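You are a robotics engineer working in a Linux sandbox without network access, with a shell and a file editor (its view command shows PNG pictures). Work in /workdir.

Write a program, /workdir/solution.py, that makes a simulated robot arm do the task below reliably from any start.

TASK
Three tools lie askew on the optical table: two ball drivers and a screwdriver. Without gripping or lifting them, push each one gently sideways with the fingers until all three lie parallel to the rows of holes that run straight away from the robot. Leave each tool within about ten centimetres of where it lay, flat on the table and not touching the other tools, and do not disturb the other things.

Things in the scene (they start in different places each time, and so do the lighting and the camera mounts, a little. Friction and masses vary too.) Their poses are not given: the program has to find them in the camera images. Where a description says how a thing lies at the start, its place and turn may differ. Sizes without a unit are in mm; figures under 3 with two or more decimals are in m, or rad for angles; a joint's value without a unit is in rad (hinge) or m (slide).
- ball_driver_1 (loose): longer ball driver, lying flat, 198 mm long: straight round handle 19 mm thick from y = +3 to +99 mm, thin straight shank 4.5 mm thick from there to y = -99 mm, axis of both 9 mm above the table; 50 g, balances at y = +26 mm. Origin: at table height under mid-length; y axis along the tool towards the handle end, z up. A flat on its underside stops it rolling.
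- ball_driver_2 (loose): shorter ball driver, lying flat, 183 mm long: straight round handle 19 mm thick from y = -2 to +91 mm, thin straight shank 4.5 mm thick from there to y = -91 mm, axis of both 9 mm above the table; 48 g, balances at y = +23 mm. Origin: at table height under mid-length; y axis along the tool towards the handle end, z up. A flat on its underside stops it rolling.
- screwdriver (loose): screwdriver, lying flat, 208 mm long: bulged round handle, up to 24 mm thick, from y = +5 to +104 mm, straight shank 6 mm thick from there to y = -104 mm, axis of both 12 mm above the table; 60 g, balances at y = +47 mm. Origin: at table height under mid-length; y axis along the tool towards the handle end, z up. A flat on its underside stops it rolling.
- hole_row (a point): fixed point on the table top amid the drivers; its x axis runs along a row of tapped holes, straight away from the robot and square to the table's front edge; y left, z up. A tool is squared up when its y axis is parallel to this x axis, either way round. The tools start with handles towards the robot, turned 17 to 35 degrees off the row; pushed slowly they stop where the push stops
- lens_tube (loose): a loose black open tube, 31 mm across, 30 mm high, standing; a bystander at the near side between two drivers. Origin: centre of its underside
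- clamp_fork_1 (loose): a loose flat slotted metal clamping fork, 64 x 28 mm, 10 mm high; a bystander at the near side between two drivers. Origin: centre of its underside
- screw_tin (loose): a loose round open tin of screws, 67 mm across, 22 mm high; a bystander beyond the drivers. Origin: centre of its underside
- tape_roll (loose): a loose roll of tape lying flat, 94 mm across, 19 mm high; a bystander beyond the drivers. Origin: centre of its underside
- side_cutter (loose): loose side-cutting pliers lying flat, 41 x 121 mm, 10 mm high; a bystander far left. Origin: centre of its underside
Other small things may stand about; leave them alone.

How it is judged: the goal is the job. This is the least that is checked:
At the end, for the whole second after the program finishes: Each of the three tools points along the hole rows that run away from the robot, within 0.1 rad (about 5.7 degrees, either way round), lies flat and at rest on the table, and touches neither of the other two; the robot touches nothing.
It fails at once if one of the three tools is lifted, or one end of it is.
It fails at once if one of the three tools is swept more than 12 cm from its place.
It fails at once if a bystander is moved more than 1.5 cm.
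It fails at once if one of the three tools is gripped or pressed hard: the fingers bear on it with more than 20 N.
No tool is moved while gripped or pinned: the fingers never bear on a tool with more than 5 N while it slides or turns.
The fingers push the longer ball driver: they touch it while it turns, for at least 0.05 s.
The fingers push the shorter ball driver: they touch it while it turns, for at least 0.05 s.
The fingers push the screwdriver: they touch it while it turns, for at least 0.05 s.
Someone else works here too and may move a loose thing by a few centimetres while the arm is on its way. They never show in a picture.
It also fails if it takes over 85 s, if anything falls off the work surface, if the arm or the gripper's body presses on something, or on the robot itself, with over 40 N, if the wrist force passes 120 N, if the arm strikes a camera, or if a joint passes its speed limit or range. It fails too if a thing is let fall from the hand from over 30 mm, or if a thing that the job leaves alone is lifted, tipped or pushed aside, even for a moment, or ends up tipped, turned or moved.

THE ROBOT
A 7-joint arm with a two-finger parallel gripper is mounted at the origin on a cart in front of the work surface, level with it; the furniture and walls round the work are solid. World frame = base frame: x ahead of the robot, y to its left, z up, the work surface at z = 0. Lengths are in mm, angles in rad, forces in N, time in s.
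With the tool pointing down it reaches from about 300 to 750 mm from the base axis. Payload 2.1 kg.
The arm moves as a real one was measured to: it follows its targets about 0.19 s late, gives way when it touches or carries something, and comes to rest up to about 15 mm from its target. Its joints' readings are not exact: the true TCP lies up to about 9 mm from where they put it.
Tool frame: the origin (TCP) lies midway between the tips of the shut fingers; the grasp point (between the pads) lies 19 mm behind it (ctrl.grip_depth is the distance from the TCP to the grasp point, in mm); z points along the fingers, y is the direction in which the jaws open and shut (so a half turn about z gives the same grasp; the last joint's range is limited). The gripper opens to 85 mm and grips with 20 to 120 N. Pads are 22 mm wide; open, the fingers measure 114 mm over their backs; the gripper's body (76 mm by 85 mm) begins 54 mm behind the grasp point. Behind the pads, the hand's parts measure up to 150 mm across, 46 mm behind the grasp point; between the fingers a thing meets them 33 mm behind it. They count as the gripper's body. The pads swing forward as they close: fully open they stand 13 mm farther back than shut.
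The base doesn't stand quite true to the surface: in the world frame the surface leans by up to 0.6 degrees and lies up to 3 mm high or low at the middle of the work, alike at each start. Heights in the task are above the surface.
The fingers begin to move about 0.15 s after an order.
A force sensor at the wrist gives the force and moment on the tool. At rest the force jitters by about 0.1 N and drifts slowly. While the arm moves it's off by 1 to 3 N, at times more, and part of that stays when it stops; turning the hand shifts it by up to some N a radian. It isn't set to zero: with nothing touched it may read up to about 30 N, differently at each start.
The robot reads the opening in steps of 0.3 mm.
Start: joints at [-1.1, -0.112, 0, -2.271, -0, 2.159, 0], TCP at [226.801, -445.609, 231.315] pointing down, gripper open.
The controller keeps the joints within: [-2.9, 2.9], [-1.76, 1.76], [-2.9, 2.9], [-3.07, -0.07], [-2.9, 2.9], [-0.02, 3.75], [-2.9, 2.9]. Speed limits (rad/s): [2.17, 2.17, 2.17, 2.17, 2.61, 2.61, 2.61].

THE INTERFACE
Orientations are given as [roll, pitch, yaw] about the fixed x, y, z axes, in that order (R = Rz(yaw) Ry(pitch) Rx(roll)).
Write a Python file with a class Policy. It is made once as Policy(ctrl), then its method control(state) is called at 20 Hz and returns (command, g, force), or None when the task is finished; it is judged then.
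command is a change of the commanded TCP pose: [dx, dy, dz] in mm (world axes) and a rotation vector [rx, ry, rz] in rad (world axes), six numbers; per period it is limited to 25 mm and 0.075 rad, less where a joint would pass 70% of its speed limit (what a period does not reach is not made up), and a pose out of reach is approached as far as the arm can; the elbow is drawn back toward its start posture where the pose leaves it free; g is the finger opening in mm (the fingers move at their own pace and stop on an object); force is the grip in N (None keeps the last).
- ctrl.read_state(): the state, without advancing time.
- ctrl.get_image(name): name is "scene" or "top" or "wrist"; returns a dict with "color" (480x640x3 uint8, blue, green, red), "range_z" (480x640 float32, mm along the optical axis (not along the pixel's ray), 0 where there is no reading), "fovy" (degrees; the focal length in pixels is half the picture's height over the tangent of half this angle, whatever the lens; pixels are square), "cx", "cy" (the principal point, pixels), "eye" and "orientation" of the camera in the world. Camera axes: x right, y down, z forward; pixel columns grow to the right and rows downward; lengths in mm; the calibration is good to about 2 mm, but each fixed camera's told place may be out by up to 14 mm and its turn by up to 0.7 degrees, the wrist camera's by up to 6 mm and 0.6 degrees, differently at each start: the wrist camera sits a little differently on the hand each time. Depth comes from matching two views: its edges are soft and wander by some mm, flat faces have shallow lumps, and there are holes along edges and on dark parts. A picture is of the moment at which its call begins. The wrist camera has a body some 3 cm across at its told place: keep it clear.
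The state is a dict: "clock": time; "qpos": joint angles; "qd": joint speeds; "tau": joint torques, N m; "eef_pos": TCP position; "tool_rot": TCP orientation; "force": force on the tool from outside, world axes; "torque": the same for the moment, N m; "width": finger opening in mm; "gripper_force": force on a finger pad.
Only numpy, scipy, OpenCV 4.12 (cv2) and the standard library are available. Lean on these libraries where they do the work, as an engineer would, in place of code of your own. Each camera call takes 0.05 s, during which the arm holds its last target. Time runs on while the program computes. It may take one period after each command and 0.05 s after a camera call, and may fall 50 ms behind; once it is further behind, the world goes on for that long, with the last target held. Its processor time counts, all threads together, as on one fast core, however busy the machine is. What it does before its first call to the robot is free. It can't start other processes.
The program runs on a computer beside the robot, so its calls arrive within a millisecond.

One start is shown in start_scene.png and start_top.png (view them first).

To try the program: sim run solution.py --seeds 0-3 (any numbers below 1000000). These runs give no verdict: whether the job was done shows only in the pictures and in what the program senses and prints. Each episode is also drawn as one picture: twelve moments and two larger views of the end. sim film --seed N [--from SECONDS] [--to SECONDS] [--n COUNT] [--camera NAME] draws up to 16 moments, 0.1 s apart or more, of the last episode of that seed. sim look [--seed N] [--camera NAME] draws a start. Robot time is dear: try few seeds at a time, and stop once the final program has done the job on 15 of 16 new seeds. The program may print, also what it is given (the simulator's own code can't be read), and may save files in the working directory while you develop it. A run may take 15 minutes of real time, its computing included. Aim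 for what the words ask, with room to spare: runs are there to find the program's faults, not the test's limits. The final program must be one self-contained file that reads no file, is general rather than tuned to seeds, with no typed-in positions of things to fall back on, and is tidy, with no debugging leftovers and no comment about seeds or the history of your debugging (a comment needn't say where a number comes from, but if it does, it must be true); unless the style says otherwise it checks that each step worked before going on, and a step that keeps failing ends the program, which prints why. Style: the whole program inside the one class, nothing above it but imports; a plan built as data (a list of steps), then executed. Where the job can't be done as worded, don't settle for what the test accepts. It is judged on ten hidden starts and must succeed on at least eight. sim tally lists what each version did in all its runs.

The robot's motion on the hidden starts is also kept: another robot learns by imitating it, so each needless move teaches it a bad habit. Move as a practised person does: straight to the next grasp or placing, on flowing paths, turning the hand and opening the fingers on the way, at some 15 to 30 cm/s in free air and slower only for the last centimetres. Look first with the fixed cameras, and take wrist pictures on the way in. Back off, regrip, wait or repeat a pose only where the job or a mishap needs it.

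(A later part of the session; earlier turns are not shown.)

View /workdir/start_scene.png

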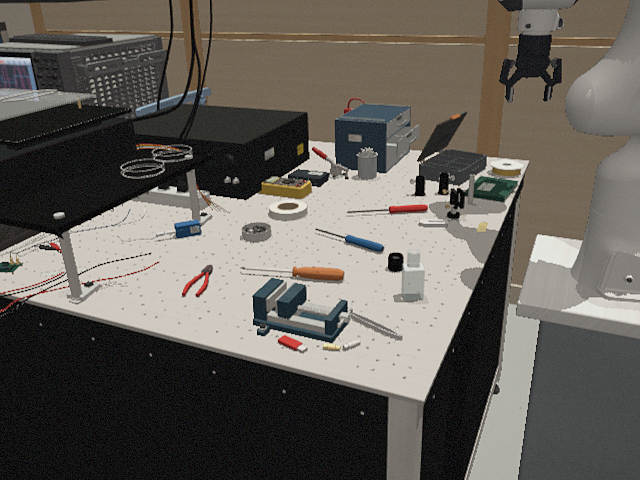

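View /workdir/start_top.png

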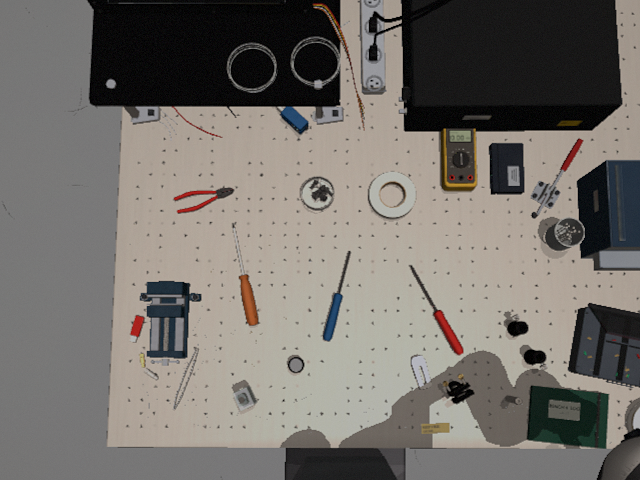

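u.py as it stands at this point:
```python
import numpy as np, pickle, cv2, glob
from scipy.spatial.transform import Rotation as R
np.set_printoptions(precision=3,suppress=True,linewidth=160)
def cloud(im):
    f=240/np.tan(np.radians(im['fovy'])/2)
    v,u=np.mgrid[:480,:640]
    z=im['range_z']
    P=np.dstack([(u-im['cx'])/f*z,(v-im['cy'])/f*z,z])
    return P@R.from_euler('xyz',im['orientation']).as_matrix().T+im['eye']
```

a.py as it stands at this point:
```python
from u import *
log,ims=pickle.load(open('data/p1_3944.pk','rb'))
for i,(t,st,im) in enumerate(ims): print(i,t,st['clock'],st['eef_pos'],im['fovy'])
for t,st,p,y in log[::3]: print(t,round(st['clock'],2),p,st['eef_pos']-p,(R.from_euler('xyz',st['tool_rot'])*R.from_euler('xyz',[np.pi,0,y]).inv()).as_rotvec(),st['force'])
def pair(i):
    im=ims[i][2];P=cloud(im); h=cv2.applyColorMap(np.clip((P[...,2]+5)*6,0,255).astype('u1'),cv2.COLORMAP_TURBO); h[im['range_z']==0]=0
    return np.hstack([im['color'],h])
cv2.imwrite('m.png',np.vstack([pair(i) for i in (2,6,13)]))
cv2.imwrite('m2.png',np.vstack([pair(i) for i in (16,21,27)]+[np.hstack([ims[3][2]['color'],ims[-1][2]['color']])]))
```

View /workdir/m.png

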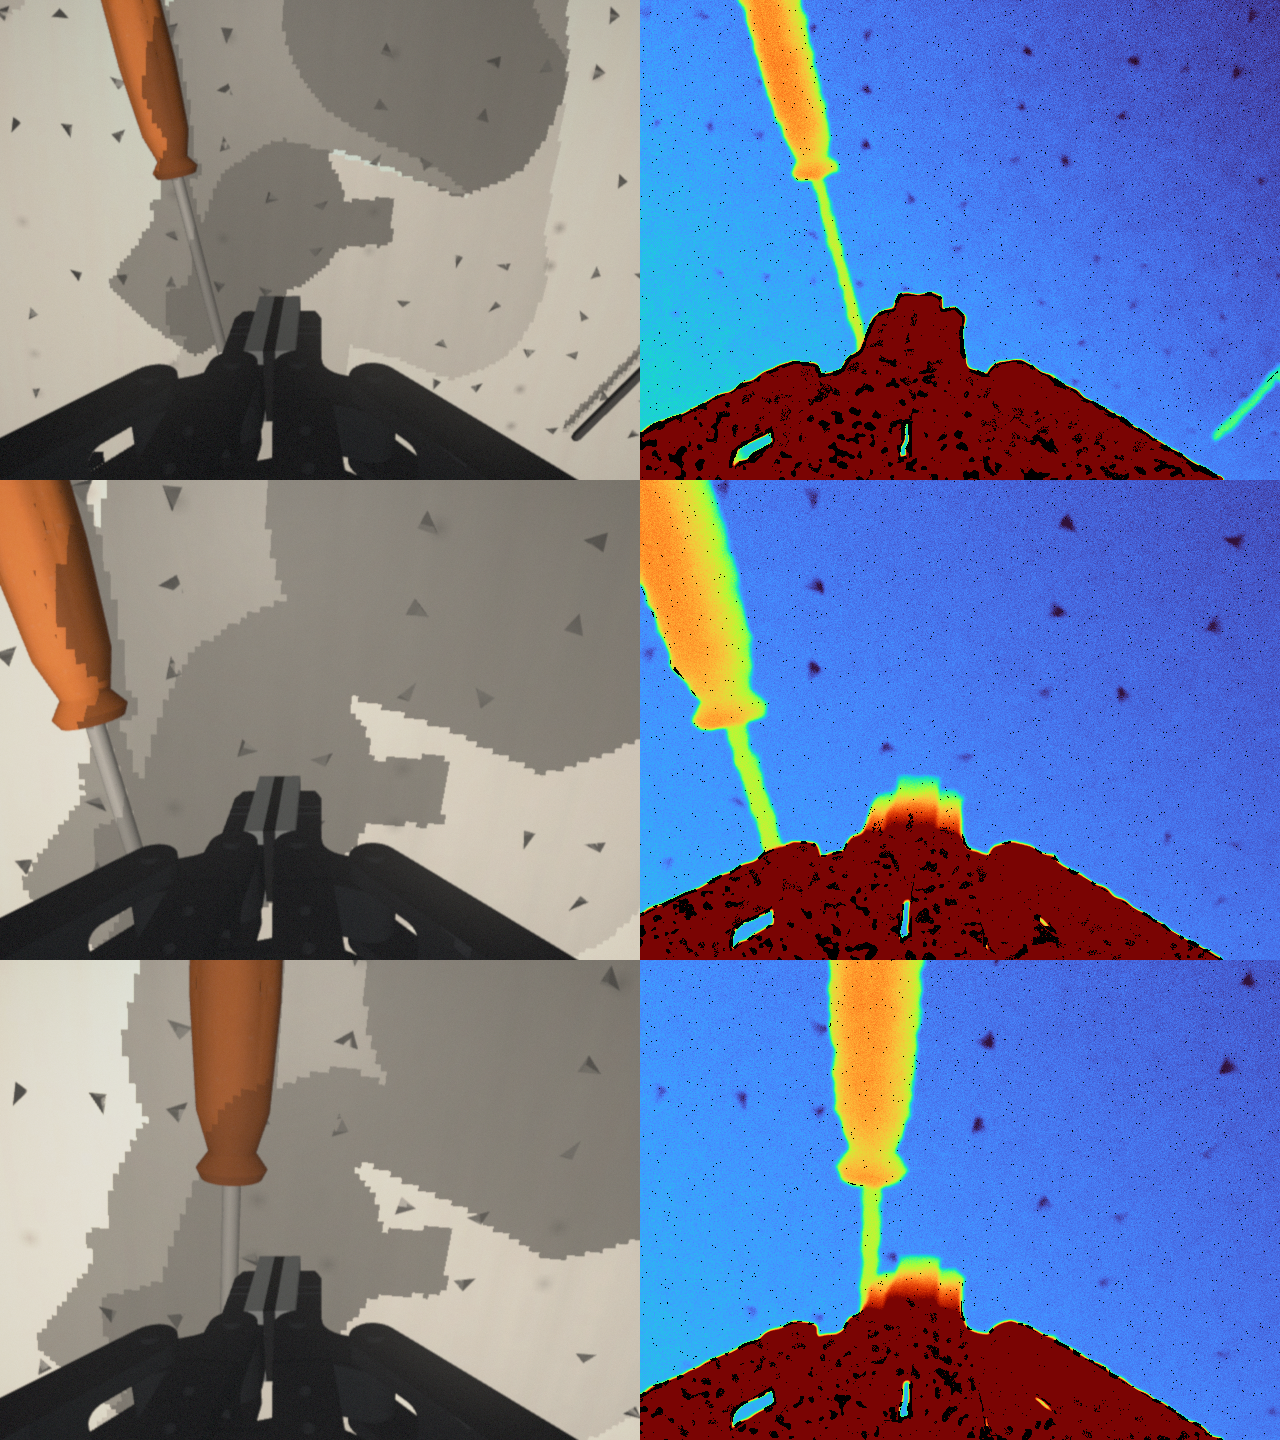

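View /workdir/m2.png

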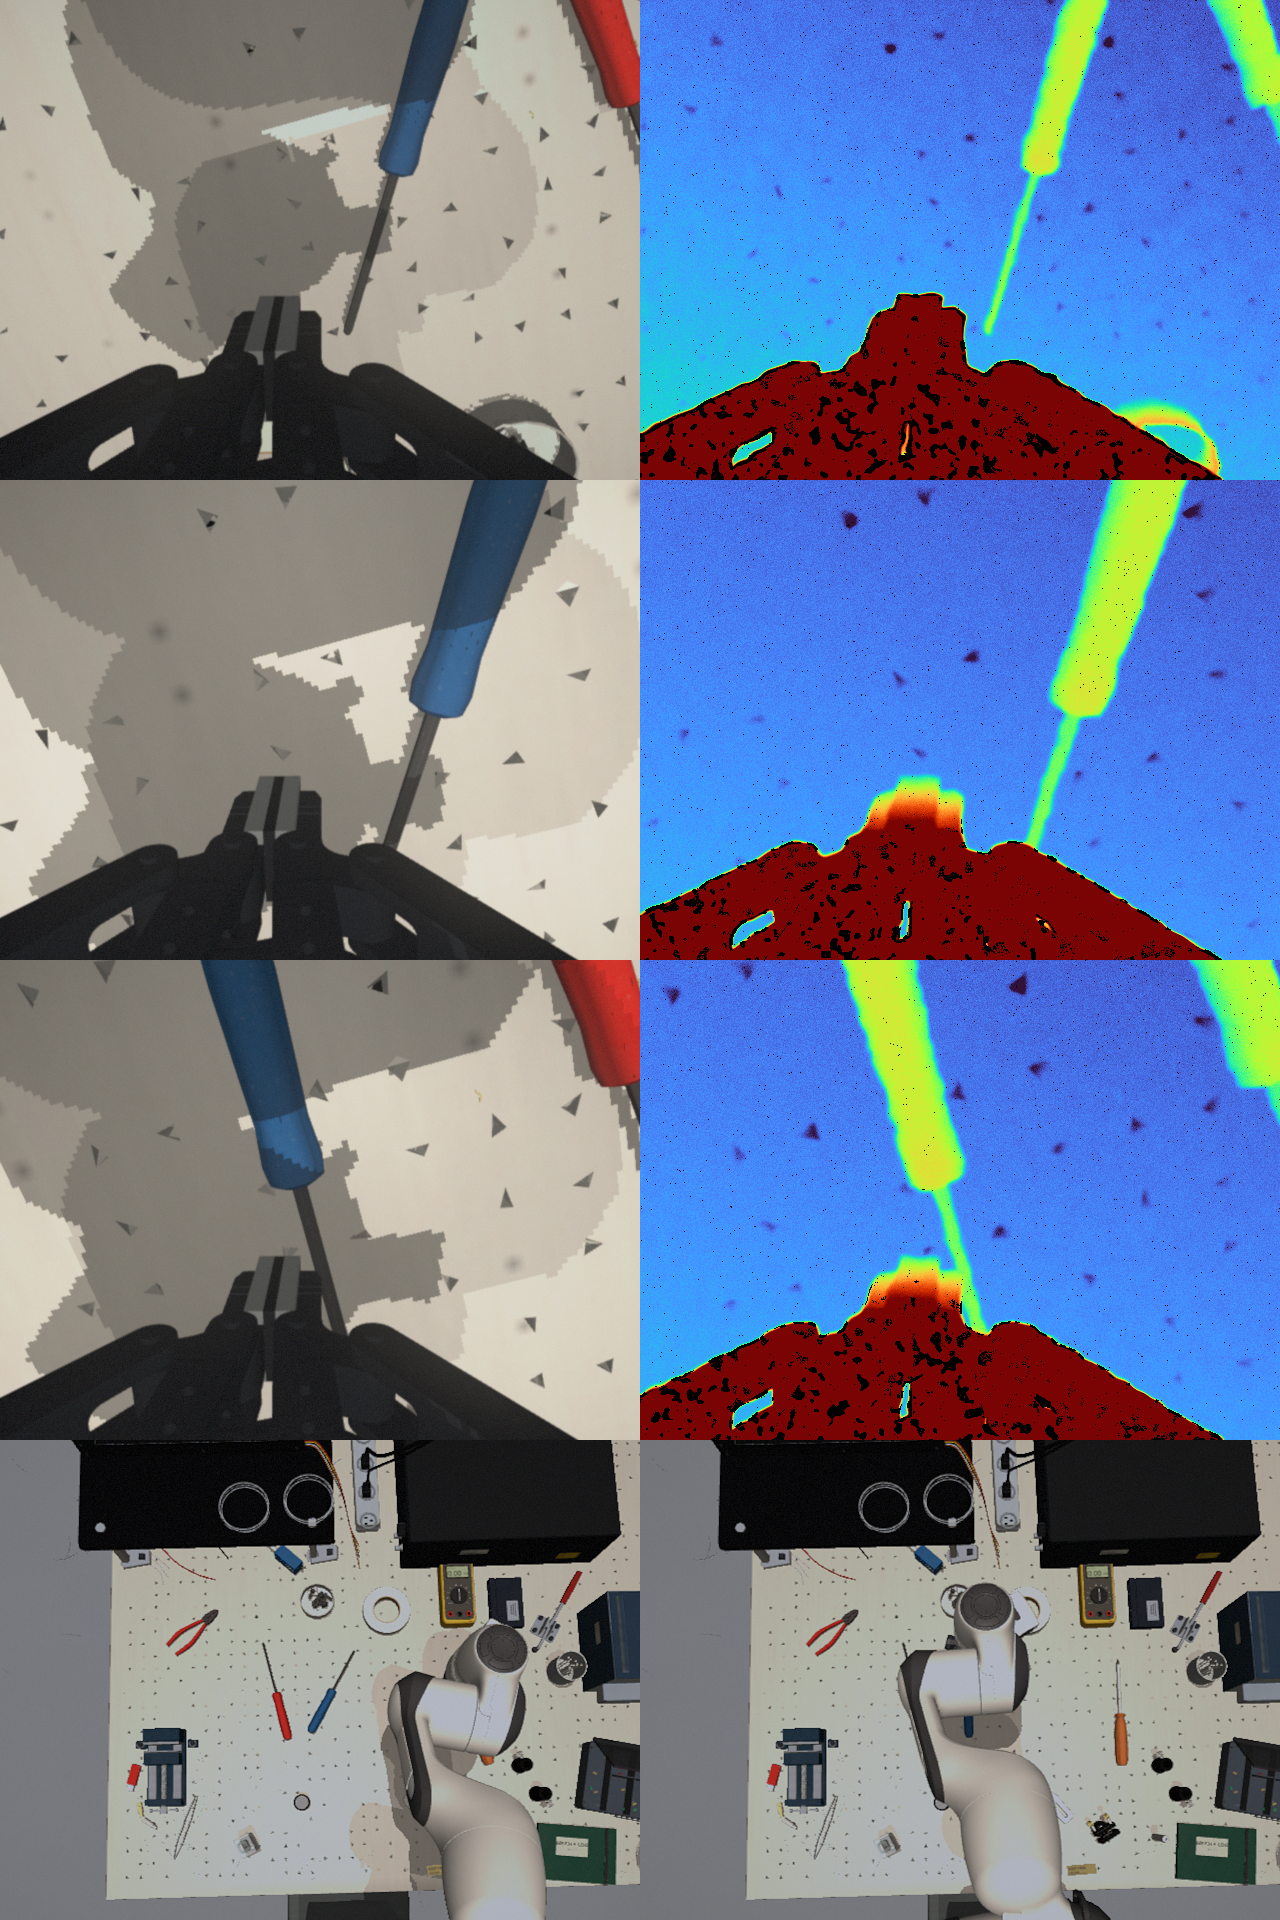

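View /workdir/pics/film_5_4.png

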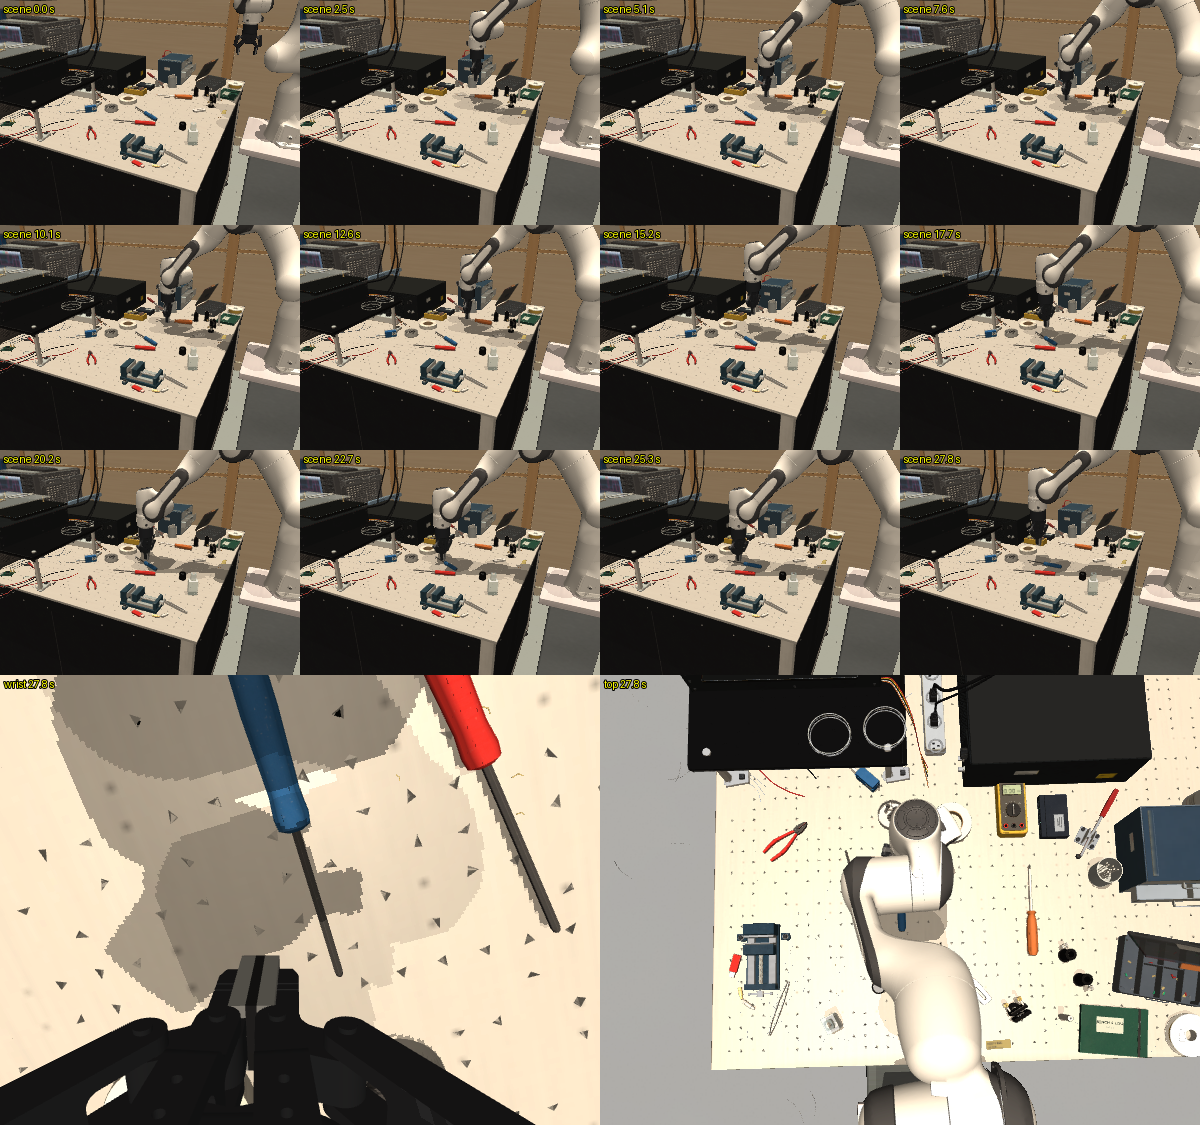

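```bash
cd /workdir; cat > a.py <<'E'
from u import *
log,ims=pickle.load(open('data/p1_3944.pk','rb'))
def plane(P):
    A=np.c_[P[:,:2],np.ones(len(P))];k=abs(P[:,2]-np.median(P[:,2]))<8
    for t in (4,2,1.5):
        c=np.linalg.lstsq(A[k],P[k,2],rcond=None)[0];k=abs(A@c-P[:,2])<t
    return c,(A@c-P[:,2])[k].std()
for i,(t,st,im) in enumerate(ims):
    if im['fovy']<50 or i<2: continue
    P=cloud(im);ok=im['range_z']>0
    c,sd=plane(P[:360:6,::6][ok[:360:6,::6]])
    H=P[...,2]-P[...,:2]@c[:2]-c[2]
    e=st['eef_pos'];Rt=R.from_euler('xyz',st['tool_rot']).as_matrix()
    T=(P-e)@Rt
    h,s,v=cv2.split(cv2.cvtColor(im['color'],cv2.COLOR_BGR2HSV))
    m=((h>=6)&(h<20) if 'orange' in t else (h>95)&(h<120))&(s>110)&(v>35)&ok&(H<30)
    zc=12 if 'orange' in t else 9
    r=P[m]-im['eye']; zz=zc+e[:2]@c[:2]+c[2]; Q=(im['eye']+r*((zz-im['eye'][2])/r[:,2])[:,None])[:,:2]
    w,V=np.linalg.eigh(np.cov(Q.T));a=V[:,1]*np.sign(V[0,1]);cc=Q.mean(0);f=cc+a*np.percentile((Q-cc)@a,99.7)
    print(i,t,'plane',c[:2],round(sd,2),'tcp h %.1f'%(e[2]-e[:2]@c[:2]-c[2]),'tab %.1f'%(e[:2]@c[:2]+c[2]),'pad',np.median(T[302:312,265:295].reshape(-1,3),0),'front',f,'ang %.1f'%np.degrees(np.arctan2(a[1],a[0])),'Hmax %.1f'%np.percentile(H[m],95),e[:2],'hsv',np.percentile(h[m],[2,98]),np.percentile(s[m],[2,50]))
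    if i==6:
        for vv in range(290,360,4): print(vv,np.median(T[vv,268:292],0),np.median(H[vv,268:292]),im['color'][vv,290])
        print(T[300,250:310:4,1]);print(T[320,230:330:4,1:].T)
im=ims[6][2]
cv2.imwrite('m.png',np.hstack([cv2.resize(ims[j][2]['color'][270:400,210:350],None,fx=5,fy=5) for j in (6,2)])*1.5)
E
python3 a.py; for s in $(seq 10 33); do sim look --seed $s --camera top >/dev/null; done; ls pics; python3 -c "
import cv2,numpy as np,glob,os
F=sorted(glob.glob('pics/look*'),key=os.path.getmtime)[-24:]
I=[cv2.imread(f)[120:420,150:570] for f in F]
cv2.imwrite('m2.png',np.vstack([np.hstack(I[i:i+4]) for i in range(0,24,4)]))"
```

View /workdir/m.png

View /workdir/m2.png

```text
2 orange go plane [ 0.02  -0.017] 0.63 tcp h 94.3 tab 2.5 pad [-11.447  -1.122  -7.434] front [ 565.767 -236.414] ang 16.7 Hmax 24.6 [ 594.172 -178.043] hsv [10. 13.] [147. 182.]
5 orange down plane [ 0.02  -0.017] 0.61 tcp h 24.4 tab 2.3 pad [-11.36   -1.094  -7.324] front [ 565.974 -235.141] ang 16.9 Hmax 24.5 [ 592.166 -178.108] hsv [11. 13.] [156. 181.]
6 orange touch plane [ 0.02  -0.016] 0.59 tcp h 4.9 tab 2.2 pad [-11.441  -1.122  -7.463] front [ 566.997 -236.504] ang 12.3 Hmax 24.4 [ 591.123 -177.719] hsv [11. 13.] [159. 181.]
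290 [-11.216  -0.076   5.203] 0.13067878176309478 [119 129 135]
294 [-10.216  -0.098   4.19 ] 1.045725968056768 [116 126 132]
298 [-11.614  -0.715  -1.819] 7.151837741826778 [82 85 85]
302 [-11.571  -0.83   -4.641] 9.918668136600951 [82 84 85]
306 [-11.431  -1.083  -7.163] 12.445852218018185 [82 86 85]
310 [-11.244  -1.307  -9.51 ] 14.770824080541303 [80 84 83]
314 [-11.272  -1.558 -12.192] 17.466859608822876 [80 83 83]
318 [-11.599  -1.818 -15.346] 20.679351541188417 [82 85 84]
322 [-11.584  -2.065 -17.768] 23.091452559378276 [80 81 83]
326 [-11.419  -2.184 -19.831] 25.14706886003797 [81 83 82]
330 [-11.281  -2.39  -21.881] 27.189738499066827 [80 85 84]
334 [-11.399  -3.314 -24.322] 29.594187372026152 [82 82 81]
338 [-11.59   -3.506 -26.803] 32.12004536619976 [79 83 82]
342 [-11.566  -3.958 -28.846] 34.17379509625386 [80 82 83]
346 [-11.687  -3.611 -31.075] 36.38856824650769 [80 82 83]
350 [-11.692  -3.571 -33.04 ] 38.378519961274584 [75 76 76]
354 [-11.624  -3.441 -34.834] 40.16489452216261 [35 36 35]
358 [-12.517  -4.762 -38.091] 43.48299213444476 [35 34 36]
[ 9.93   8.644  6.394  4.58   3.467  2.212  0.894 -0.296 -1.627 -2.864 -4.14  -5.426 -6.603 -7.596 -8.906]
[[ 17.067  13.95   11.61   10.194   9.075   7.821   6.1     4.501   3.387   2.185   0.687  -0.235  -1.527  -2.666  -3.779  -4.878  -6.054  -7.011  -8.101
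   -9.367 -10.59  -11.823 -13.052 -14.288 -15.653]
 [  4.712  -3.891  -9.318 -10.309  -9.712  -9.856 -12.988 -15.686 -15.255 -15.437 -18.102 -16.04  -17.224 -17.007 -16.414 -15.491 -15.497 -11.549  -8.883
   -9.663  -9.424  -9.463  -9.099  -3.12    4.737]]
7 orange push plane [ 0.021 -0.016] 0.6 tcp h 4.9 tab 2.3 pad [-11.46   -1.167  -7.832] front [ 567.097 -236.504] ang 12.3 Hmax 24.5 [ 591.262 -177.781] hsv [10. 13.] [159. 182.]
8 orange push plane [ 0.02  -0.016] 0.6 tcp h 7.7 tab 2.4 pad [-11.391  -1.19   -7.33 ] front [ 566.087 -234.868] ang 16.7 Hmax 24.5 [ 594.016 -182.78 ] hsv [11. 13.] [160. 180.]
9 orange push plane [ 0.019 -0.016] 0.6 tcp h 10.7 tab 2.5 pad [-11.496  -1.215  -7.372] front [ 565.799 -234.647] ang 17.1 Hmax 24.5 [ 595.973 -191.69 ] hsv [10. 13.] [159. 179.]
10 orange push plane [ 0.019 -0.016] 0.6 tcp h 9.5 tab 2.6 pad [-11.348  -1.152  -7.416] front [ 565.573 -234.647] ang 17.1 Hmax 24.5 [ 597.345 -200.365] hsv [10. 13.] [155. 177.]
11 orange push plane [ 0.019 -0.017] 0.6 tcp h 8.0 tab 2.7 pad [-11.13   -1.056  -6.913] front [ 565.766 -236.014] ang 15.4 Hmax 24.6 [ 599.4   -210.343] hsv [10. 13.] [154. 176.]
12 orange push plane [ 0.019 -0.017] 0.59 tcp h 8.1 tab 2.8 pad [-11.297  -1.155  -7.204] front [ 566.834 -241.419] ang 8.8 Hmax 24.5 [ 601.351 -220.114] hsv [10. 12.] [152. 175.]
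13 orange push plane [ 0.019 -0.017] 0.6 tcp h 8.3 tab 2.8 pad [-11.258  -1.095  -7.157] front [ 567.302 -247.342] ang 1.7 Hmax 24.5 [ 602.523 -229.545] hsv [10. 12.] [149. 174.]
14 orange push plane [ 0.019 -0.017] 0.6 tcp h 7.9 tab 2.9 pad [-11.39   -1.221  -7.35 ] front [ 567.254 -249.173] ang -0.6 Hmax 24.5 [ 603.043 -232.288] hsv [10. 12.] [148. 174.]
15 orange lift plane [ 0.018 -0.018] 0.63 tcp h 95.2 tab 3.1 pad [-11.144  -1.103  -6.836] front [ 566.444 -250.639] ang -0.5 Hmax 24.6 [ 606.094 -226.976] hsv [10. 12.] [141. 173.]
16 blue go plane [ 0.022 -0.016] 0.63 tcp h 93.1 tab 3.0 pad [-11.298  -0.985  -7.165] front [621.459  36.09 ] ang -26.7 Hmax 19.3 [644.154 -19.745] hsv [103. 108.] [111. 125.]
19 blue down plane [ 0.022 -0.015] 0.6 tcp h 24.6 tab 2.7 pad [-11.331  -1.059  -7.222] front [621.027  36.834] ang -27.5 Hmax 19.2 [640.285 -18.947] hsv [104. 107.] [112. 132.]
20 blue touch plane [ 0.022 -0.014] 0.6 tcp h 4.8 tab 2.6 pad [-11.387  -1.106  -7.349] front [621.068  37.001] ang -27.7 Hmax 19.2 [638.618 -18.675] hsv [104. 107.] [113. 136.]
21 blue push plane [ 0.022 -0.014] 0.6 tcp h 7.2 tab 2.6 pad [-11.44   -1.11   -7.537] front [620.96   36.899] ang -27.8 Hmax 19.1 [641.923 -18.771] hsv [104. 107.] [113. 136.]
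22 blue push plane [ 0.022 -0.015] 0.6 tcp h 8.4 tab 2.7 pad [-11.384  -1.118  -7.42 ] front [621.109  36.795] ang -28.0 Hmax 19.1 [643.811 -15.212] hsv [104. 107.] [113. 136.]
23 blue push plane [ 0.022 -0.014] 0.6 tcp h 10.1 tab 2.7 pad [-11.319  -1.109  -7.219] front [621.616  36.469] ang -28.4 Hmax 19.1 [646.246  -5.387] hsv [104. 107.] [114. 137.]
24 blue push plane [ 0.022 -0.015] 0.6 tcp h 10.9 tab 2.7 pad [-11.388  -1.065  -7.374] front [621.95  36.79] ang -28.1 Hmax 19.1 [648.079   3.581] hsv [104. 107.] [114. 137.]
25 blue push plane [ 0.022 -0.014] 0.59 tcp h 9.2 tab 2.7 pad [-11.312  -1.088  -7.169] front [621.921  37.556] ang -22.5 Hmax 19.9 [651.111  12.547] hsv [103. 107.] [114. 139.]
26 blue push plane [ 0.023 -0.014] 0.6 tcp h 8.2 tab 2.8 pad [-11.215  -1.338  -7.193] front [622.877  41.284] ang -8.7 Hmax 19.2 [654.064  21.778] hsv [103. 107.] [117. 146.]
27 blue push plane [ 0.023 -0.014] 0.61 tcp h 8.1 tab 2.8 pad [-11.244  -1.122  -7.005] front [624.111  46.879] ang 0.1 Hmax 19.1 [657.453  30.916] hsv [103. 107.] [119. 150.]
28 blue push plane [ 0.023 -0.014] 0.6 tcp h 8.2 tab 2.8 pad [-11.62   -1.154  -7.896] front [624.211  48.437] ang 2.4 Hmax 19.1 [658.599  33.671] hsv [103. 107.] [120. 151.]
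29 blue lift plane [ 0.022 -0.015] 0.64 tcp h 95.6 tab 3.2 pad [-11.368  -1.162  -7.318] front [623.332  46.674] ang 2.3 Hmax 19.2 [661.899  24.934] hsv [103. 107.] [118. 146.]
film_5_4.png
look_1.png
look_10.png
look_11.png
look_12.png
look_13.png
look_14.png
look_15.png
look_16.png
look_17.png
look_18.png
look_19.png
look_2.png
look_20.png
look_21.png
look_22.png
look_23.png
look_24.png
look_25.png
look_26.png
look_27.png
look_28.png
look_29.png
look_3.png
look_30.png
look_31.png
look_4.png
look_5.png
look_6.png
look_7.png
look_8.png
look_9.png
[ WARN:0@0.772] global loadsave.cpp:1063 imwrite_ Unsupported depth image for selected encoder is fallbacked to CV_8U.
```

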